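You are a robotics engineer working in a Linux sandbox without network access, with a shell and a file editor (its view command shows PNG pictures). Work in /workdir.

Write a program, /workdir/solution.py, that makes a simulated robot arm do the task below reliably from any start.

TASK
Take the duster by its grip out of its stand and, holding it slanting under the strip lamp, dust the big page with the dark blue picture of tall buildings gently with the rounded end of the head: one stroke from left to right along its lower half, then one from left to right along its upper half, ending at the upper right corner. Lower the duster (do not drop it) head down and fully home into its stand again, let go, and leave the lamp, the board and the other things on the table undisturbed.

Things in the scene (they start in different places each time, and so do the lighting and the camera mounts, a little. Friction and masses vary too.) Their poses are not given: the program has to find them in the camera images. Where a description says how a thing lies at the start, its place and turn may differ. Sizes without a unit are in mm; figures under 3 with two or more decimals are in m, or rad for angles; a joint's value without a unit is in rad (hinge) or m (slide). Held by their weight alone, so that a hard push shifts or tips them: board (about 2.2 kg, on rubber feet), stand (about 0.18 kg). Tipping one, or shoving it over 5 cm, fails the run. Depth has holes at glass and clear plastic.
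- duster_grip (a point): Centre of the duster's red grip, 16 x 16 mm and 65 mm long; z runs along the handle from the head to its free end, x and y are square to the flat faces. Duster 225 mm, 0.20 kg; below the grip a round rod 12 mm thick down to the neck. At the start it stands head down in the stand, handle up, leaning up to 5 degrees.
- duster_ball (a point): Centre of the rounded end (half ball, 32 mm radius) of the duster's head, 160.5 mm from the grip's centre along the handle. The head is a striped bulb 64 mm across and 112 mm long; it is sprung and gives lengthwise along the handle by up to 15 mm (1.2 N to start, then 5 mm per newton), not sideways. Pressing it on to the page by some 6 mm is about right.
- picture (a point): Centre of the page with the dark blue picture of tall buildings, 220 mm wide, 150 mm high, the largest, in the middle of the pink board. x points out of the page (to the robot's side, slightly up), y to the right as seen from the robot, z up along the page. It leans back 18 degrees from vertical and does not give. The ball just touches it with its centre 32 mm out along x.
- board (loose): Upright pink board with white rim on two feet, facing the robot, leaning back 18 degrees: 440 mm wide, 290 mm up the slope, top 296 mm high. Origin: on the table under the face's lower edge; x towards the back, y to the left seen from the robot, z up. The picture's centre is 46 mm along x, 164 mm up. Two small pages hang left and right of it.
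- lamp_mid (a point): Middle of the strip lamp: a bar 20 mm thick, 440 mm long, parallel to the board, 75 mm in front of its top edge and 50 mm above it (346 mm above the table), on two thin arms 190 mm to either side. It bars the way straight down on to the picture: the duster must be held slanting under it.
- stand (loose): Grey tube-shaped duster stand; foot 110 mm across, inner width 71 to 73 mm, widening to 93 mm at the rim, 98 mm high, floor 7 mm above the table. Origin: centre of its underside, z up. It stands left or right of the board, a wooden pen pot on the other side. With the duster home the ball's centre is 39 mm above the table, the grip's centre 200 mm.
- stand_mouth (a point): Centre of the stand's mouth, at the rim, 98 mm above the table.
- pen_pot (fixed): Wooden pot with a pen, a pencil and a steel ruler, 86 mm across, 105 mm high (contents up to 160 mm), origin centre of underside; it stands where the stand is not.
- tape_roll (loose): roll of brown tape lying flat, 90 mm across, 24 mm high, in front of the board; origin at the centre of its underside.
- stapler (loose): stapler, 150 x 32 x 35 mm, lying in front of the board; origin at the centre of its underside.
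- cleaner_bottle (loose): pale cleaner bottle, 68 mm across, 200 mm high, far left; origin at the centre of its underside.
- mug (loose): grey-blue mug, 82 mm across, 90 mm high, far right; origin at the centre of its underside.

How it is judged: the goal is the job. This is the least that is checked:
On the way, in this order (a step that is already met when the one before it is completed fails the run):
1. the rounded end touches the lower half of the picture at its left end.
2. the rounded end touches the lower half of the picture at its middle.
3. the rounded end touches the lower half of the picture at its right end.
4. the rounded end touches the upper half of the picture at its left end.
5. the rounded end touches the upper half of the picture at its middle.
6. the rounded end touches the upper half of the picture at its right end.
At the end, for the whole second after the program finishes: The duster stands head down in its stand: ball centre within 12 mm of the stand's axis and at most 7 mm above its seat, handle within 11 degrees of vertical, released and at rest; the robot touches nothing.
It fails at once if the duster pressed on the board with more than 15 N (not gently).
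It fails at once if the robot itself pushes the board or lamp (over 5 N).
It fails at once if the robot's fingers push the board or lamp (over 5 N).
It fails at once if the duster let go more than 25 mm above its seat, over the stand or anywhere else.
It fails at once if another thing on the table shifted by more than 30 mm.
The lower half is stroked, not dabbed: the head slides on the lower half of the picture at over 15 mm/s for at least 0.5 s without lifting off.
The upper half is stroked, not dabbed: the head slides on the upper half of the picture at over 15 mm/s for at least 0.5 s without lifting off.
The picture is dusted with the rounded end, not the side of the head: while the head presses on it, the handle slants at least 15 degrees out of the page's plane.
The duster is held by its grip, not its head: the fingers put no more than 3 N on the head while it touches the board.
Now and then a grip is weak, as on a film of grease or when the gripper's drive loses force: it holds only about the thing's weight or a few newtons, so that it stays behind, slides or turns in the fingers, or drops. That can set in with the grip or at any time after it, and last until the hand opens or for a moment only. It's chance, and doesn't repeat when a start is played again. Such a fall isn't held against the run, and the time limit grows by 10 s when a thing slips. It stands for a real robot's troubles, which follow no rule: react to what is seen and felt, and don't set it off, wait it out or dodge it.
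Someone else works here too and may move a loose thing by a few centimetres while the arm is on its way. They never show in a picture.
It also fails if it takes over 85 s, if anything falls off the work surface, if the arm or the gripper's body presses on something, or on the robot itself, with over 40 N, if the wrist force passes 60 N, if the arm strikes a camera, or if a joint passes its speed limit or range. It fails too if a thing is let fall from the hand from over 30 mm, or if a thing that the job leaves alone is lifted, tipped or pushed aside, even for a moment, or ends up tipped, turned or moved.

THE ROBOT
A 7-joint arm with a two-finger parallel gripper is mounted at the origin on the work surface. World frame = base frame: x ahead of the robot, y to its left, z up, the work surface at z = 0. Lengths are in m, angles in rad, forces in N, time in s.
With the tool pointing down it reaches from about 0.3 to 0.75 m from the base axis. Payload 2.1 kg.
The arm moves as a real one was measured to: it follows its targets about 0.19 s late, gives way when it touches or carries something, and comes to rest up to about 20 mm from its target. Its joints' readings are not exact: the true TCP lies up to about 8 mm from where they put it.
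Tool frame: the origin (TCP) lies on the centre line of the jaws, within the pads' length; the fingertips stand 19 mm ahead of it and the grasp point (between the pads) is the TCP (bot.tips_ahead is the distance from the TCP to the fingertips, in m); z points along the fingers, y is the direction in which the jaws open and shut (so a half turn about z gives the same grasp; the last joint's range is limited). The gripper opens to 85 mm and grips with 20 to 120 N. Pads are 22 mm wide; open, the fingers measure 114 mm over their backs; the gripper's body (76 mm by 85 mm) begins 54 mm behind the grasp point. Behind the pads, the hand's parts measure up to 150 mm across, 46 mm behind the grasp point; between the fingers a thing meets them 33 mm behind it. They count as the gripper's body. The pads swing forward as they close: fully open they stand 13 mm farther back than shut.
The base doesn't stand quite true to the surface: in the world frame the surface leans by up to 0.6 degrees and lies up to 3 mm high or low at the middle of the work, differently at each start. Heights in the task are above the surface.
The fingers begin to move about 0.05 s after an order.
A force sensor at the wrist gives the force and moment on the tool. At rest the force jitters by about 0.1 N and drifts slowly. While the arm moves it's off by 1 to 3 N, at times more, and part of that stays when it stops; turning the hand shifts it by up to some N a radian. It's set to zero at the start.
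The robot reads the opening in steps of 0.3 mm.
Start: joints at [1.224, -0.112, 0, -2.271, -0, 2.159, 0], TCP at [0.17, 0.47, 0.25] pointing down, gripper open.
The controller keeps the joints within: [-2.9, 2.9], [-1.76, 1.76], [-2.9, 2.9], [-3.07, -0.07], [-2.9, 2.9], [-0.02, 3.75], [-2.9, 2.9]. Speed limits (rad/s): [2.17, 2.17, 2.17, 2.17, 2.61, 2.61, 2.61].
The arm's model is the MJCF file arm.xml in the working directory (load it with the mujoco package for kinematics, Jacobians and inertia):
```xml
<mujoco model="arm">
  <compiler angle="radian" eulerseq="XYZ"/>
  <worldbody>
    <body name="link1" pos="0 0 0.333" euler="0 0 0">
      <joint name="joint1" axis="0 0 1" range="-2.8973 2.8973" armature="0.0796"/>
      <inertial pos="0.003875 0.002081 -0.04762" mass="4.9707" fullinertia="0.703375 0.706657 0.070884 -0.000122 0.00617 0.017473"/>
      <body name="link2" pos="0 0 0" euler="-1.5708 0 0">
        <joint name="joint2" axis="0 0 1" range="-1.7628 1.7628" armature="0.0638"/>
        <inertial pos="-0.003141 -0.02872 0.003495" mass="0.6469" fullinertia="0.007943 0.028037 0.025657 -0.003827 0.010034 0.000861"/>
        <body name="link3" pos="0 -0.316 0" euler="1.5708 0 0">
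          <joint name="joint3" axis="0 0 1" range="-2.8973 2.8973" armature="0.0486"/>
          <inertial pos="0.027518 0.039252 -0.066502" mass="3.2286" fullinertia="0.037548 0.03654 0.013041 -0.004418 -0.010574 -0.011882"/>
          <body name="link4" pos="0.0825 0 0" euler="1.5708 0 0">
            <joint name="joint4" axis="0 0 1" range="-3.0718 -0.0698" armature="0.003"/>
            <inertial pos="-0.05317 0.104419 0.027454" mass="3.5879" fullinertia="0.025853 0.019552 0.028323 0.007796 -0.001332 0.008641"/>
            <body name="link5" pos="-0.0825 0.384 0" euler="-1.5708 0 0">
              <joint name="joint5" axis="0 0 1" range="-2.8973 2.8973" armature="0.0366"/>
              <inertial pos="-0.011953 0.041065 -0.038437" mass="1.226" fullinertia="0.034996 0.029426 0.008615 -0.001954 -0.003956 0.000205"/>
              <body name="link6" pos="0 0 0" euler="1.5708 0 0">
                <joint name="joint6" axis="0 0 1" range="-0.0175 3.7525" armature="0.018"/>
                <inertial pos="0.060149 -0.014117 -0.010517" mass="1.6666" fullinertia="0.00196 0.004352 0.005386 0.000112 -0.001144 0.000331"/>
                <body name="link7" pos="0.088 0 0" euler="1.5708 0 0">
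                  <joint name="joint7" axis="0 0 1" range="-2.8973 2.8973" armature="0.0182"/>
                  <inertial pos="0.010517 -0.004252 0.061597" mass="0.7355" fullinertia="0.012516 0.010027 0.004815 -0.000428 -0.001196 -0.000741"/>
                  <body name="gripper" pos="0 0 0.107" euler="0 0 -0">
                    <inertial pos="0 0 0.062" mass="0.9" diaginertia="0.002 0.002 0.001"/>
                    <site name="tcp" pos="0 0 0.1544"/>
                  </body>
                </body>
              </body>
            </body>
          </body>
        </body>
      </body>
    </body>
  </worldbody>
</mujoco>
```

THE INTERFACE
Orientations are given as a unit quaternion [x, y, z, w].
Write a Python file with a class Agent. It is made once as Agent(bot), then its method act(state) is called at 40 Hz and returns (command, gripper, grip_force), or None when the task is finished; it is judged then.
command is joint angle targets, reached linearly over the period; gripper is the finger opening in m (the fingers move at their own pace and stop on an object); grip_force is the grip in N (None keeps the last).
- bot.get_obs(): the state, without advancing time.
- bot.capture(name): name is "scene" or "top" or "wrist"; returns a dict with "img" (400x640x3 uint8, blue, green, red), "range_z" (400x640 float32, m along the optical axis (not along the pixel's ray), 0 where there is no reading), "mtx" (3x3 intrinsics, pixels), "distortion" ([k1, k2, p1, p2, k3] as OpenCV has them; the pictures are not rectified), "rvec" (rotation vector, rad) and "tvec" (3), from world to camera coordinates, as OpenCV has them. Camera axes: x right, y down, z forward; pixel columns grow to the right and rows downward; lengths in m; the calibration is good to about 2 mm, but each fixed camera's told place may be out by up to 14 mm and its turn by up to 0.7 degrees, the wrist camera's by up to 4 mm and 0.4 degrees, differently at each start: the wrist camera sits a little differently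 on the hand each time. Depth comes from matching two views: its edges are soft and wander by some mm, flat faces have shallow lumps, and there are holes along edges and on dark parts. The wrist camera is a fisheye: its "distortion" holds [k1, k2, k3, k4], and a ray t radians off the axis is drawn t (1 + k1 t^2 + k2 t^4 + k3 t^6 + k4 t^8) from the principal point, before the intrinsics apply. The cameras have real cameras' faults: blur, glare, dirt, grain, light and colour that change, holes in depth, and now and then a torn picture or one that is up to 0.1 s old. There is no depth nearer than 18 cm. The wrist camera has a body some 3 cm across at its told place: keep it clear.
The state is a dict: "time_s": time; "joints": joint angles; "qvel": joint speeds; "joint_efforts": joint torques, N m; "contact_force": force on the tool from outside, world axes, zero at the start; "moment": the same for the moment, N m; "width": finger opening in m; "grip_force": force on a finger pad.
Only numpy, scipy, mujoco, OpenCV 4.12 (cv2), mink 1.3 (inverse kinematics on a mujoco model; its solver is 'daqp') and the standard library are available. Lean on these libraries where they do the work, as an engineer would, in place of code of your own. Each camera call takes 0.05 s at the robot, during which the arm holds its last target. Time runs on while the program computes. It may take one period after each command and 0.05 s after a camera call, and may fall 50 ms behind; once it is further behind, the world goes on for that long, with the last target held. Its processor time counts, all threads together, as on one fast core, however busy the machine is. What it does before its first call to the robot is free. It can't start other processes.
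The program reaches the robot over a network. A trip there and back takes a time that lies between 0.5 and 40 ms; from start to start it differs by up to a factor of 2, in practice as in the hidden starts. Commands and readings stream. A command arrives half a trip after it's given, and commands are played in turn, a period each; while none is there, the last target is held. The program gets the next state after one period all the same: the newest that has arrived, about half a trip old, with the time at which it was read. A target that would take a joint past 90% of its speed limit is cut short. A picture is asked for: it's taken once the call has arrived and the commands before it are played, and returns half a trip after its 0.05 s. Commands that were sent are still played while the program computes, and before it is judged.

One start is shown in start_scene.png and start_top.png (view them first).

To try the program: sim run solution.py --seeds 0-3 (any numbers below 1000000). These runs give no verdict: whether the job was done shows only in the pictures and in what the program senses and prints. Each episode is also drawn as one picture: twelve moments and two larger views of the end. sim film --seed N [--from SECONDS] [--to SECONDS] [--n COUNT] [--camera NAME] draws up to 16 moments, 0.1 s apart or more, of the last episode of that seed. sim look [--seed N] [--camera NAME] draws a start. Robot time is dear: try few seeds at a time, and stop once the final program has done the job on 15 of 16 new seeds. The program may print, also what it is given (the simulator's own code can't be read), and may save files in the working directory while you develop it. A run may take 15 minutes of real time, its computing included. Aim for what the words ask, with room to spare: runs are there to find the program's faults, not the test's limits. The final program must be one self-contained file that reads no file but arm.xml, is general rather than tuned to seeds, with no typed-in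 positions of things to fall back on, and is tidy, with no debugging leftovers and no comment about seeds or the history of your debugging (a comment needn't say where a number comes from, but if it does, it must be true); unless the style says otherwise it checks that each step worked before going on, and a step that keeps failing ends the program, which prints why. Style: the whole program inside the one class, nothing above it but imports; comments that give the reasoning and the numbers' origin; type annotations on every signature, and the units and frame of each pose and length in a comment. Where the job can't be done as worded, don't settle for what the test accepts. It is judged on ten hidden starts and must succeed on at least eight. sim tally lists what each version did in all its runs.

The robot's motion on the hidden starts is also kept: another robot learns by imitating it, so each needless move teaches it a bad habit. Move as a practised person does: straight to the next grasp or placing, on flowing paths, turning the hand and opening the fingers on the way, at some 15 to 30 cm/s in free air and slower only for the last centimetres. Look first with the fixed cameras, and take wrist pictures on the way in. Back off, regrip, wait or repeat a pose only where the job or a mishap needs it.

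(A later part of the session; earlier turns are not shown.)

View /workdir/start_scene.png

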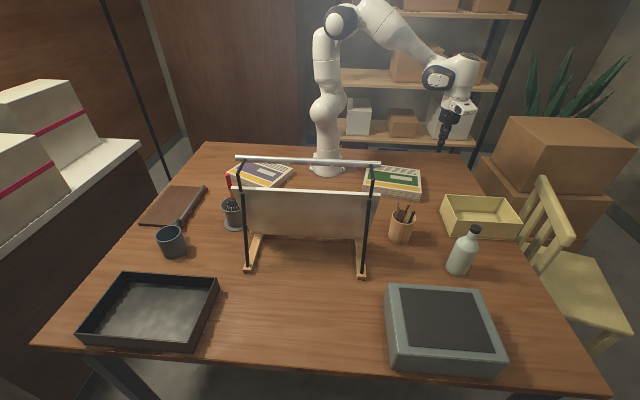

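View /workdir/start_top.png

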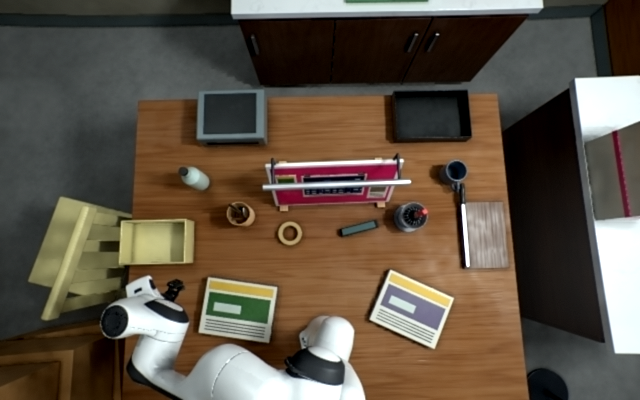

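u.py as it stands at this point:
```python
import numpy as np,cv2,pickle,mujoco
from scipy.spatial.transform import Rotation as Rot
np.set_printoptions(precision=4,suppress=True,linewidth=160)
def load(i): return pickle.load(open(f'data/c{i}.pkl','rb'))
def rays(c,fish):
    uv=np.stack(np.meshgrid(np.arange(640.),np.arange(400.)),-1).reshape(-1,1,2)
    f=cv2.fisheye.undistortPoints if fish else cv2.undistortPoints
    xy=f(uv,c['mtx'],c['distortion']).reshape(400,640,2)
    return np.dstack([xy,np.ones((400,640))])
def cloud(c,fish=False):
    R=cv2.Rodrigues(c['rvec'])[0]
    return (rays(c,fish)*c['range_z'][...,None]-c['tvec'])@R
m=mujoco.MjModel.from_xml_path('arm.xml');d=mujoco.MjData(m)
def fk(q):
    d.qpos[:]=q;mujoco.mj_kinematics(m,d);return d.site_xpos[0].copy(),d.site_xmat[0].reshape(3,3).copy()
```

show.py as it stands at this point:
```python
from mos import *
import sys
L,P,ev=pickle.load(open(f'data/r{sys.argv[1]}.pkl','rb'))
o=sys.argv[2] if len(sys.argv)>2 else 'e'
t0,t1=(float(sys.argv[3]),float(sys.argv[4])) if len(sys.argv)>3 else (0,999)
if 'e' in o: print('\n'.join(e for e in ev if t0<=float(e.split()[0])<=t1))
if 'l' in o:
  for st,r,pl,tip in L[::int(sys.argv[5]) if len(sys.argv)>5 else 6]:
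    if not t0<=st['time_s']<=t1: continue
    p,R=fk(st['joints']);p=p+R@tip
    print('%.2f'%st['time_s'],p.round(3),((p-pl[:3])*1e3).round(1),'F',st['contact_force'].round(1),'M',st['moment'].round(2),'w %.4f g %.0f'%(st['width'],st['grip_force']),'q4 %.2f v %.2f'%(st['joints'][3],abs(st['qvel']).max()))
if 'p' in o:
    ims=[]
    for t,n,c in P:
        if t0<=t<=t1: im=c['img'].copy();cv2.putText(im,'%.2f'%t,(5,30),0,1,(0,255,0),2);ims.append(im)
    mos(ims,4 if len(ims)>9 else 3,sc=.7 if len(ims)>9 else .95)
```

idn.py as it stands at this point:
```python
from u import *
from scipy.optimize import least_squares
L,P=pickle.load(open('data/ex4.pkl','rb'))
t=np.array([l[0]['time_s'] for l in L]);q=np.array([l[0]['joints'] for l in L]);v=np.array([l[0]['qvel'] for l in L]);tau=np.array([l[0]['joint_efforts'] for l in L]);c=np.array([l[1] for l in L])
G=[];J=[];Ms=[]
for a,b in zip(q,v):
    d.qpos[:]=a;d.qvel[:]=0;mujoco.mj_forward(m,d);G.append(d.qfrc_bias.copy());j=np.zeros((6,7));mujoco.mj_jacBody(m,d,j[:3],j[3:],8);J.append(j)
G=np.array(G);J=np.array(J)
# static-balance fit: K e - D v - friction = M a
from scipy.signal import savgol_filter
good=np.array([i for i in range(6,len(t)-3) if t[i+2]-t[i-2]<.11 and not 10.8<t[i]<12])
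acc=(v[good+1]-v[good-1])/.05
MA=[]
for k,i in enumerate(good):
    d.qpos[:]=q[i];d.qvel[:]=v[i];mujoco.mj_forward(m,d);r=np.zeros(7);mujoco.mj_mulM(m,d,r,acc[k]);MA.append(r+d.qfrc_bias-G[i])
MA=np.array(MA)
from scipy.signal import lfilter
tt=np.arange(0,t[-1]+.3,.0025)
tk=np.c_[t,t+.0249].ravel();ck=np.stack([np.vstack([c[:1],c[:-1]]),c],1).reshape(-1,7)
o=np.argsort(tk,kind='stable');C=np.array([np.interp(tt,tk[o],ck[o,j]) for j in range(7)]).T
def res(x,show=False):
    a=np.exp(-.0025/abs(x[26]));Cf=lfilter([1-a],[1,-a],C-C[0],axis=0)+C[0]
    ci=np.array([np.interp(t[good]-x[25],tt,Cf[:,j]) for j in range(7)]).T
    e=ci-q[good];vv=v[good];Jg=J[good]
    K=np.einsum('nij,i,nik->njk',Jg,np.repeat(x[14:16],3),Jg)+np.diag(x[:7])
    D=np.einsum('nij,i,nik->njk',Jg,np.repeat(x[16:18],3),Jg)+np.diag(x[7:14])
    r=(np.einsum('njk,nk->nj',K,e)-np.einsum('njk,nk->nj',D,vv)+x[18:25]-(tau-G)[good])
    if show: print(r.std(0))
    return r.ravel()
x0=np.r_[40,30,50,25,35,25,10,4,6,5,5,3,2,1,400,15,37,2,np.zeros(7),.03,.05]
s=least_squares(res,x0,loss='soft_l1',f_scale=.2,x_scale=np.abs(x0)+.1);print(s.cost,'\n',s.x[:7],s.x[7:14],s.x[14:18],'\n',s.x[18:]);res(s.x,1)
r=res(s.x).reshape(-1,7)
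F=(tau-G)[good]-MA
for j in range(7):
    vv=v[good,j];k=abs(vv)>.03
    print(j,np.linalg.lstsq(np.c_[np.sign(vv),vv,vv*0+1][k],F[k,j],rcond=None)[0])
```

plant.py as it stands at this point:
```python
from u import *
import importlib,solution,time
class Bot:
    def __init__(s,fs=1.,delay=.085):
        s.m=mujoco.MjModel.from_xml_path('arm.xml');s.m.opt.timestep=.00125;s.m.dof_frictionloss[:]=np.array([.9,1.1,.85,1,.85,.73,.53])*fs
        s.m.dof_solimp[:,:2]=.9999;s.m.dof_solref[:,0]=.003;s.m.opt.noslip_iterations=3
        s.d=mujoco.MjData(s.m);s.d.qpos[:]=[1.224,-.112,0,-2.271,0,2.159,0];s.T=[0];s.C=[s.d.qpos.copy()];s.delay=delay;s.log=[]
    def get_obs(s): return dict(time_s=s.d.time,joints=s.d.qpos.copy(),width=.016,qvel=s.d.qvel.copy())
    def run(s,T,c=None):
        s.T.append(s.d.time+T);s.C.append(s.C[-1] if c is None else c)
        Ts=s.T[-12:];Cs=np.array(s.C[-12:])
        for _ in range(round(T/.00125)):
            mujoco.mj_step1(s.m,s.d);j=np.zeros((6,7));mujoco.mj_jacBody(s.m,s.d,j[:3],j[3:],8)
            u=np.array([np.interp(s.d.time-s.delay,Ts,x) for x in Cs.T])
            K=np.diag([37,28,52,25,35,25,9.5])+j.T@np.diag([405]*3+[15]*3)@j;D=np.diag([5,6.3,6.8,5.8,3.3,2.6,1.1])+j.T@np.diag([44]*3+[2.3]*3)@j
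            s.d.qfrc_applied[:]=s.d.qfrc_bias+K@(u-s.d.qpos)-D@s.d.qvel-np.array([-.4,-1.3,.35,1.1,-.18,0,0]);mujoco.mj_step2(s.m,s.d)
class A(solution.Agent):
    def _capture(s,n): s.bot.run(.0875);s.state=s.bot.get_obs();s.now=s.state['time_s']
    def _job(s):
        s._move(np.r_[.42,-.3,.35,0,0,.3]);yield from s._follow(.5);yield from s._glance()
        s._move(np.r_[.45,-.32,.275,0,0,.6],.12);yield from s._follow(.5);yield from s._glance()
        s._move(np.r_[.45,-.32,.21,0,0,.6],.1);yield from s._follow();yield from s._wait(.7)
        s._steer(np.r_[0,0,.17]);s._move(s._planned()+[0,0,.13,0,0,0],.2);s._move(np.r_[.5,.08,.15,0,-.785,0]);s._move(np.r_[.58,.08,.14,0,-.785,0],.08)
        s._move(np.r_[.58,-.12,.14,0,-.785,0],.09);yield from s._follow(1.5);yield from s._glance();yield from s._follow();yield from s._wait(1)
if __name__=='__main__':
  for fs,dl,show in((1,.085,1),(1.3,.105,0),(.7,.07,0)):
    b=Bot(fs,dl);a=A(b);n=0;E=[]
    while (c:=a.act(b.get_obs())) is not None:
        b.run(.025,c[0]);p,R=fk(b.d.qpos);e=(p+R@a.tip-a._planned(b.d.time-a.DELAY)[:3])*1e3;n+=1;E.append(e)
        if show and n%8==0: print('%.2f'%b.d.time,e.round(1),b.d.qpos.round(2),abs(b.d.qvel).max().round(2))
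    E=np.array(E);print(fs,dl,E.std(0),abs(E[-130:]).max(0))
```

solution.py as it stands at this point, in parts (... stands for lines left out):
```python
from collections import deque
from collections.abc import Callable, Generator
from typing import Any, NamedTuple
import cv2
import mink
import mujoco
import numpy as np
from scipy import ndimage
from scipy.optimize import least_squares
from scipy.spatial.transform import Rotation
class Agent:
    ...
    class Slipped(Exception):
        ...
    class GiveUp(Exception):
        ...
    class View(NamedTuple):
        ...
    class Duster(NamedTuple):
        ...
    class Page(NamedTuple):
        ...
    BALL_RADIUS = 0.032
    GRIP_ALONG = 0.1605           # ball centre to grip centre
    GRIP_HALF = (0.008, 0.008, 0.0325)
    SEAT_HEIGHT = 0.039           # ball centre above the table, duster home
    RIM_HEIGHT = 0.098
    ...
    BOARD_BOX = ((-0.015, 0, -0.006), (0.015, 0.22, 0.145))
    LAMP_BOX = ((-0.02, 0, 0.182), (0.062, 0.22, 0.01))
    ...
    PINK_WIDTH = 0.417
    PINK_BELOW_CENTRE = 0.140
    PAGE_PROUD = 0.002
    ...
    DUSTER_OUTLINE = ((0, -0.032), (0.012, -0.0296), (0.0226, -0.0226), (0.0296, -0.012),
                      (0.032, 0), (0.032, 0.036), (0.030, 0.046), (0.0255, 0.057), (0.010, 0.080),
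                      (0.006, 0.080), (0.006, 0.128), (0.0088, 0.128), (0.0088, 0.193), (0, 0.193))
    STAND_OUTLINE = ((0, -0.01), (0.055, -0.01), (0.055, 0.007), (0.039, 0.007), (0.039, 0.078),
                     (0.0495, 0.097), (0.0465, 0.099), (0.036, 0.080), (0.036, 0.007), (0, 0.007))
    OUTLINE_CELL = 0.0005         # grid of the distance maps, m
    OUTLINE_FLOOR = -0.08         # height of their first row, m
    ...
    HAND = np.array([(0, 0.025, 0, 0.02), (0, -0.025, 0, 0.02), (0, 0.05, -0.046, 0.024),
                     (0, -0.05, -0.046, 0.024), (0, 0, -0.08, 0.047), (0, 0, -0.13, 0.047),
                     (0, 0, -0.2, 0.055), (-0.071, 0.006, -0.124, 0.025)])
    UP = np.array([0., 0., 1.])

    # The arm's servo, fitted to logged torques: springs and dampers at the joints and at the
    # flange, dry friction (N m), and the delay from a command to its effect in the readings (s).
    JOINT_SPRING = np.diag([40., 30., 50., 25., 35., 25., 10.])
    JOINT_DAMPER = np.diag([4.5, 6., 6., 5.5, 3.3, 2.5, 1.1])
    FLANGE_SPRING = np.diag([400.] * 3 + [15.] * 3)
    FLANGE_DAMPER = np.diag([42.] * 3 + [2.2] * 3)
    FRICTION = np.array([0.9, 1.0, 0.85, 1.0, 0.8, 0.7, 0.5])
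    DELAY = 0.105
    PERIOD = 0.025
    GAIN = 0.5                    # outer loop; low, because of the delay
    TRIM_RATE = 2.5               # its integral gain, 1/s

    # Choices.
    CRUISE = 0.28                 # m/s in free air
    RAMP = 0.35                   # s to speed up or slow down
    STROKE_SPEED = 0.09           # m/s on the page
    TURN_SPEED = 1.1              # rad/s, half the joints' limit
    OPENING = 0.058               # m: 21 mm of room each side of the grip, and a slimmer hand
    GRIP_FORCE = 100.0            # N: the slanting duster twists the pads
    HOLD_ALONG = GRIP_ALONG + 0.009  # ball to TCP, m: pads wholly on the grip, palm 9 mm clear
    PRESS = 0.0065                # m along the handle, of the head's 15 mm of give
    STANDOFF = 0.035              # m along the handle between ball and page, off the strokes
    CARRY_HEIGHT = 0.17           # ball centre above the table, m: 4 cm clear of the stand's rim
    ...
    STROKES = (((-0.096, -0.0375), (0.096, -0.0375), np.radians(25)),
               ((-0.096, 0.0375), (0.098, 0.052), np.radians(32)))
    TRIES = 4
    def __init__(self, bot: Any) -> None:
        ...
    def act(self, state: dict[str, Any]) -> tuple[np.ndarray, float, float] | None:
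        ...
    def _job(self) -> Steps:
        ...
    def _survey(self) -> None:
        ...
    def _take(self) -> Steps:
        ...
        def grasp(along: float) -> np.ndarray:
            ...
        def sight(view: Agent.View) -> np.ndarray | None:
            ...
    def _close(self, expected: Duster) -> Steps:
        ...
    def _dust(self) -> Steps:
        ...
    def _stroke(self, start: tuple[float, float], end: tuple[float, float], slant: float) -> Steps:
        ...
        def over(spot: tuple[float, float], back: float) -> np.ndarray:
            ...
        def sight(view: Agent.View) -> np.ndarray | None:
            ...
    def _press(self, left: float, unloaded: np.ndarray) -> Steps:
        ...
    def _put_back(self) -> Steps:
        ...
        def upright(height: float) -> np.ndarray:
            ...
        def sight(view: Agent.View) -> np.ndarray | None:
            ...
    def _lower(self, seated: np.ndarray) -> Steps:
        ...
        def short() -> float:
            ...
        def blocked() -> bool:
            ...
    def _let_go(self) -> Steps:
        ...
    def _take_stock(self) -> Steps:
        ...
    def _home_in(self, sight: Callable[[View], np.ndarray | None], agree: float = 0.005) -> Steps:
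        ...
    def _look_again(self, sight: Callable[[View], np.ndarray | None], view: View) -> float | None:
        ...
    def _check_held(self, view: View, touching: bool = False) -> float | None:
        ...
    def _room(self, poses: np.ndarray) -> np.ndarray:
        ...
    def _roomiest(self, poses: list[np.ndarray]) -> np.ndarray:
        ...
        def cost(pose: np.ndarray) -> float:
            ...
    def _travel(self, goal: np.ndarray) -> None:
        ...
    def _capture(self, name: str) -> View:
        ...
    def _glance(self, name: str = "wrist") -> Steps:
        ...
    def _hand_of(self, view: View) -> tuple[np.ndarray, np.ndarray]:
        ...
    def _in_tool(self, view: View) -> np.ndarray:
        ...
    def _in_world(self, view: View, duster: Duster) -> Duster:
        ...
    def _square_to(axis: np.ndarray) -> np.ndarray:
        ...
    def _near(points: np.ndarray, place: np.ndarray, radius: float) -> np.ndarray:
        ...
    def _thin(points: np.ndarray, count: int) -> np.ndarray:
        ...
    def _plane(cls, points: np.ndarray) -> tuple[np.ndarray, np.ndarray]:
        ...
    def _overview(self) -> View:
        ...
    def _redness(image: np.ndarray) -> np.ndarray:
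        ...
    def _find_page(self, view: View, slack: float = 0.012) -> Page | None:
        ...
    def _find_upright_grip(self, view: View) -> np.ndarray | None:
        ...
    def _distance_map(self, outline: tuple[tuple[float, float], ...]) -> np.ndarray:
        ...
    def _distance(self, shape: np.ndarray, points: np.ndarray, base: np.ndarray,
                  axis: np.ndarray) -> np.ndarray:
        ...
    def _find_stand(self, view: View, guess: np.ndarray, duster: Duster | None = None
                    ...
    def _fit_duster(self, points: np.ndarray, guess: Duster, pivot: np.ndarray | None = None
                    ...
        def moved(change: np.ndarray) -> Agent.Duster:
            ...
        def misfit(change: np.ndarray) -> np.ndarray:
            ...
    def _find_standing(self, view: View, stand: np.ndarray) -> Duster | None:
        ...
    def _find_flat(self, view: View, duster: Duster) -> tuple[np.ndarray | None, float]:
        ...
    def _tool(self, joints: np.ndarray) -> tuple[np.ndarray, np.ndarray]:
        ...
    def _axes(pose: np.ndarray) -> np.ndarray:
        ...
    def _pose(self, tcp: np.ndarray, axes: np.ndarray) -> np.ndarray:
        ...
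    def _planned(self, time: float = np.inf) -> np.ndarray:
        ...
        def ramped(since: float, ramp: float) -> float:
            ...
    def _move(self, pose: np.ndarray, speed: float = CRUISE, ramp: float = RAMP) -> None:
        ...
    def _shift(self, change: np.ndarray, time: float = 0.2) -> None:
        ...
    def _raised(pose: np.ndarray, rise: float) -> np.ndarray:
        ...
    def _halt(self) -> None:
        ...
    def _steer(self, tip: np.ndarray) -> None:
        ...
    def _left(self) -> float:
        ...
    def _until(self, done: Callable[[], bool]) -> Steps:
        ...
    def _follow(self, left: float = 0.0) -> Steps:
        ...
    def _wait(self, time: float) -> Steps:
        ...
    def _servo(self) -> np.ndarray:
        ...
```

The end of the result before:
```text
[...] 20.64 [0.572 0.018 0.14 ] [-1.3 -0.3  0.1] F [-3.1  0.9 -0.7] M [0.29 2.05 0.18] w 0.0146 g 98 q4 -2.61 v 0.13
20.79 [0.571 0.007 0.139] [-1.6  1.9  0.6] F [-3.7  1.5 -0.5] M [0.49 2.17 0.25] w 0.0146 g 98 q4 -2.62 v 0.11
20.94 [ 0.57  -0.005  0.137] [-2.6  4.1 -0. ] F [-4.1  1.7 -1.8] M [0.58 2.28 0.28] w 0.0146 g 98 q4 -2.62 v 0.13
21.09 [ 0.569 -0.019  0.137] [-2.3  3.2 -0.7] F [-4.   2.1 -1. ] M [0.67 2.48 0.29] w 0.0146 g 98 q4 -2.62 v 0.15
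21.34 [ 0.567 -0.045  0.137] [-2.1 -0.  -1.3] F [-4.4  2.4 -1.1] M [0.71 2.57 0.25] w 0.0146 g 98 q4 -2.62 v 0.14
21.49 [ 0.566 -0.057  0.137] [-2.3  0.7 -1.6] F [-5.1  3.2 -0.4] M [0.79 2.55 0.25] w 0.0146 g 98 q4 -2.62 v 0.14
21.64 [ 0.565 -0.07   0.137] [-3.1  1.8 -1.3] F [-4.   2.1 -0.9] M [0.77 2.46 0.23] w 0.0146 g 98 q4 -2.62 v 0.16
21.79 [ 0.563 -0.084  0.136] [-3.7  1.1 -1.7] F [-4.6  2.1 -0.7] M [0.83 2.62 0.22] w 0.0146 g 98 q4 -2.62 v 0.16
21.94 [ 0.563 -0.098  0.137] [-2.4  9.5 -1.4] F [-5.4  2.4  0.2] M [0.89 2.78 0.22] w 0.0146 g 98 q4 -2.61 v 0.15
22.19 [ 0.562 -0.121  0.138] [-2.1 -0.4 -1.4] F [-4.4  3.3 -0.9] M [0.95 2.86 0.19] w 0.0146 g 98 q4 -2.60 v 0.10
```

```bash
cd /workdir; cat > idn2.py <<'E'
from u import *
import sys
from scipy.optimize import least_squares
from scipy.signal import lfilter
L,P,ev=pickle.load(open(f'data/r{sys.argv[1]}.pkl','rb'))
t=np.array([l[0]['time_s'] for l in L]);tc=t[1:]-.025;L=L[:-1];t=t[:-1]
print(np.unique(np.diff(t).round(4),return_counts=True))
q=np.array([l[0]['joints'] for l in L]);v=np.array([l[0]['qvel'] for l in L]);tau=np.array([l[0]['joint_efforts'] for l in L]);c=np.array([l[1][0] for l in L])
G=[];J=[]
for a,b in zip(q,v):
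    d.qpos[:]=a;d.qvel[:]=0;mujoco.mj_forward(m,d);G.append(d.qfrc_bias.copy());j=np.zeros((6,7));mujoco.mj_jacBody(m,d,j[:3],j[3:],8);J.append(j)
G=np.array(G);J=np.array(J);good=np.arange(4,len(t)-2)
tt=np.arange(0,t[-1]+.3,.0025)
tk=np.c_[tc,tc+.0249].ravel();ck=np.stack([np.vstack([c[:1],c[:-1]]),c],1).reshape(-1,7)
o=np.argsort(tk,kind='stable');C=np.array([np.interp(tt,tk[o],ck[o,j]) for j in range(7)]).T
def res(x,show=False):
    a=np.exp(-.0025/abs(x[26]));Cf=lfilter([1-a],[1,-a],C-C[0],axis=0)+C[0]
    ci=np.array([np.interp(t[good]-x[25],tt,Cf[:,j]) for j in range(7)]).T
    e=ci-q[good];vv=v[good];Jg=J[good]
    K=np.einsum('nij,i,nik->njk',Jg,np.repeat(x[14:16],3),Jg)+np.diag(x[:7])
    D=np.einsum('nij,i,nik->njk',Jg,np.repeat(x[16:18],3),Jg)+np.diag(x[7:14])
    r=(np.einsum('njk,nk->nj',K,e)-np.einsum('njk,nk->nj',D,vv)+x[18:25]-(tau-G)[good])
    if show: print(r.std(0))
    return r.ravel()
x0=np.r_[40,30,50,25,35,25,10,4,6,5,5,3,2,1,400,15,37,2,np.zeros(7),.05,.03]
s=least_squares(res,x0,loss='soft_l1',f_scale=.2,x_scale=np.abs(x0)+.1);print(s.cost,'\n',s.x[:7],s.x[7:14],s.x[14:18],'\n',s.x[18:]);res(s.x,1)
g=np.array([i for i in good if abs(t[i+1]-t[i-1]-.05)<.002 and t[i]<8]);MA=[]
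for i in g:
    d.qpos[:]=q[i];d.qvel[:]=v[i];mujoco.mj_forward(m,d);r=np.zeros(7);mujoco.mj_mulM(m,d,r,(v[i+1]-v[i-1])/.05);MA.append(r+d.qfrc_bias-G[i])
MA=np.array(MA)
for j in range(7):
    vv=v[g,j];k=abs(vv)>.03
    print(j,np.linalg.lstsq(np.c_[np.sign(vv),vv,vv*0+1,MA[:,j]][k],(tau-G)[g][k,j],rcond=None)[0])
E
python idn2.py 4; python show.py 4 p 3 11.2
```

View /workdir/m.png

```text
(array([0.025 , 0.1166, 0.1167, 0.125 , 0.1917]), array([763,   5,  10,  10,   1]))
14.653447595030379 
 [37.5833 30.4487 52.1185 25.3564 35.3255 25.2354 10.316 ] [4.8373 6.5142 5.5382 5.6055 2.935  2.2865 1.3018] [400.9106  14.5747  36.0427   1.9194] 
 [-0.0046  0.2343  0.0029 -0.0464 -0.0032 -0.0301 -0.003   0.1163 -0.0022]
[0.114  0.128  0.1031 0.1416 0.0587 0.0378 0.1148]
0 [ 0.834  -0.1202 -0.4387  1.0243]
1 [ 1.0956  0.1399 -1.7091  1.1046]
2 [ 0.8325 -0.7344  0.452   1.0333]
3 [ 1.3651 -1.1822  1.4887  1.0295]
4 [ 0.7915  0.182  -0.0977  1.3981]
5 [0.6634 0.3701 0.0413 0.8641]
6 [ 0.5433 -0.0445 -0.02    1.6124]
```

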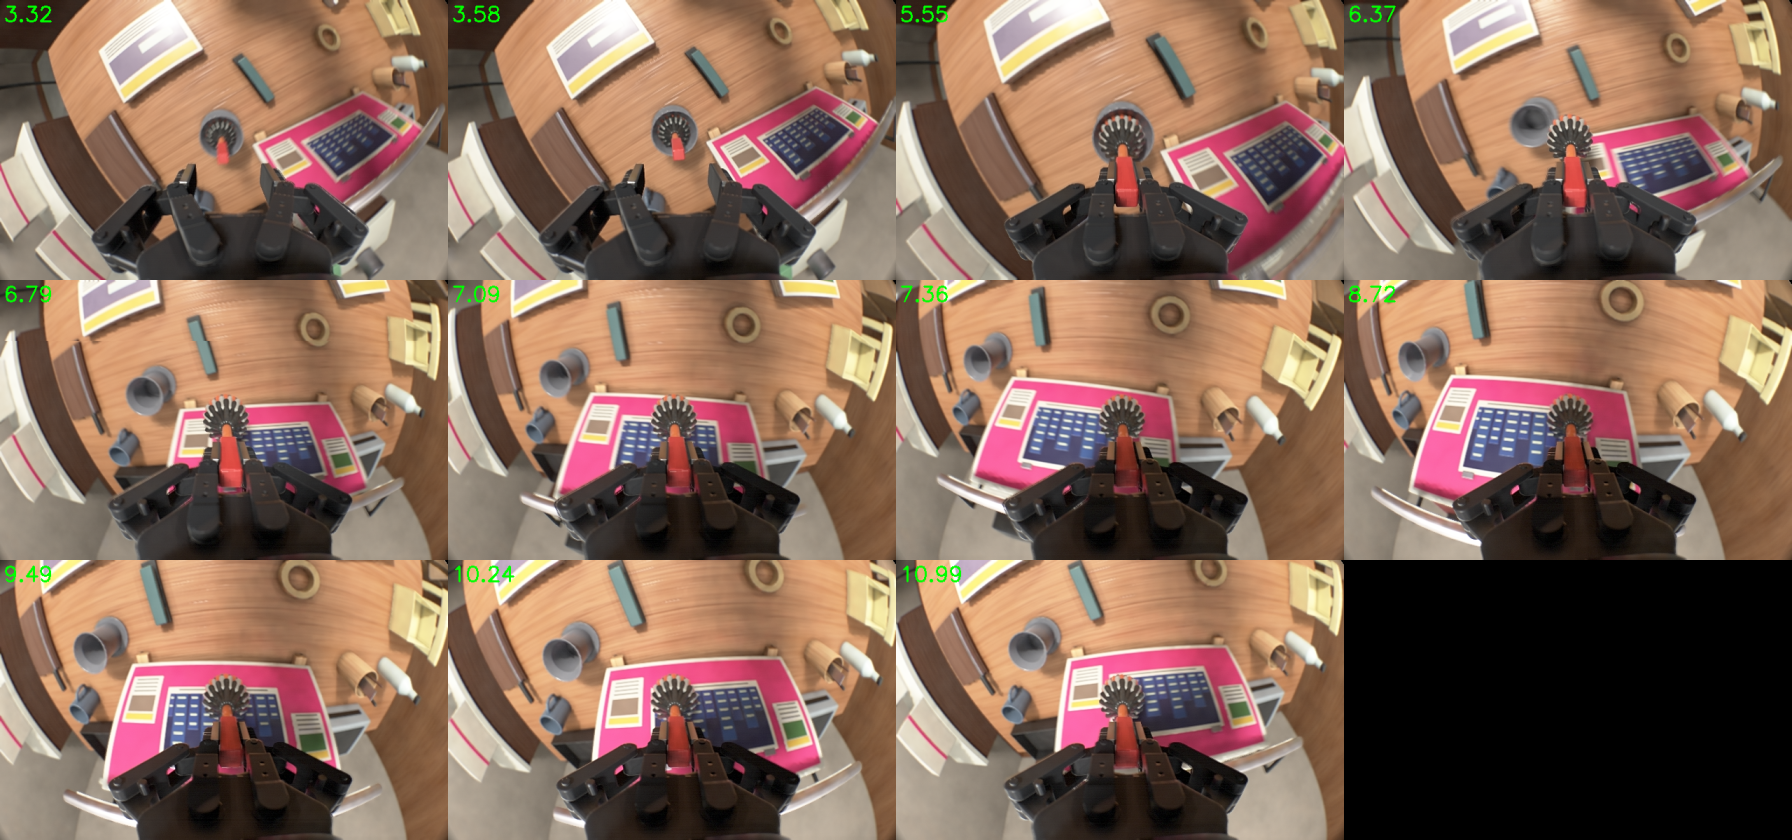

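```bash
cd /workdir; sed -i 's/D=np.diag(\[5,6.3,6.8,5.8,3.3,2.6,1.1\])+j.T@np.diag(\[44\]\*3+\[2.3\]\*3)@j/D=np.diag([4.5,6.2,5.3,5.3,3,2.2,1.1])+j.T@np.diag([37]*3+[2]*3)@j/; s/s.bot.run(.0875)/s.bot.run(.095)/; s/np.r_\[.5,.08,.15,0,-.785,0\]/np.r_[.55,.08,.17,0,-.5,0]/; s/-.785/-.5/g; /^if __name__/,$d' plant.py
sed -i 's/np.diag(\[4.5, 6., 6., 5.5, 3.3, 2.5, 1.1\])/np.diag([4.5, 6., 5., 5., 3., 2., 1.])/; s/\[42.\] \* 3 + \[2.2\] \* 3/[37.] * 3 + [2.] * 3/; s/DELAY = 0.105/DELAY = 0.135/' solution.py
cat >> plant.py <<'E'
if __name__=='__main__':
 for G,TR in((.5,2.5),(.25,2.5),(.25,1.5),(0,1.5),(0,2.5),(.5,1.5),(.25,.8)):
  o=[]
  for fs,dl in((1,.116),(1.25,.125),(.8,.095)):
    A.GAIN=G;A.TRIM_RATE=TR;b=Bot(fs,dl);a=A(b);E=[]
    while (c:=a.act(b.get_obs())) is not None:
        b.run(.025,c[0]);p,R=fk(b.d.qpos);E.append((p+R@a.tip-a._planned(b.d.time-dl-.025)[:3])*1e3)
    E=np.linalg.norm(E,axis=1);o.append(np.r_[E[60:].mean(),E[60:].max(),E[-130:].mean(),E[-1]].round(1))
  print(G,TR,o)
E
python plant.py
```

```text
0.5 2.5 [array([2.1, 6.3, 2. , 1.2]), array([4. , 7.6, 3.8, 1.1]), array([2.3, 5.9, 1.4, 0.4])]
0.25 2.5 [array([2.4, 6.1, 2.6, 1.5]), array([4.1, 8. , 3.7, 1.3]), array([2.4, 6.4, 1.4, 0.3])]
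0.25 1.5 [array([2.3, 5. , 2.4, 2.2]), array([3.6, 8.6, 2.3, 1. ]), array([2.3, 6.1, 1.6, 0.8])]
0 1.5 [array([2.6, 4.8, 2.5, 2.1]), array([ 4.2, 11. ,  2.7,  1.7]), array([2.6, 6.5, 1.9, 0.9])]
0 2.5 [array([2.9, 5.7, 3.5, 1.4]), array([4.3, 9.1, 2.9, 2.5]), array([2.6, 7.6, 1.6, 0.6])]
0.5 1.5 [array([2.1, 5.5, 1.9, 1.3]), array([3.5, 7.7, 2.7, 1.8]), array([2.2, 5.8, 1.5, 0.9])]
0.25 0.8 [array([2.2, 4.1, 2. , 1.7]), array([3.4, 7.8, 2.2, 1.1]), array([2.1, 5.4, 1.4, 1.5])]
```

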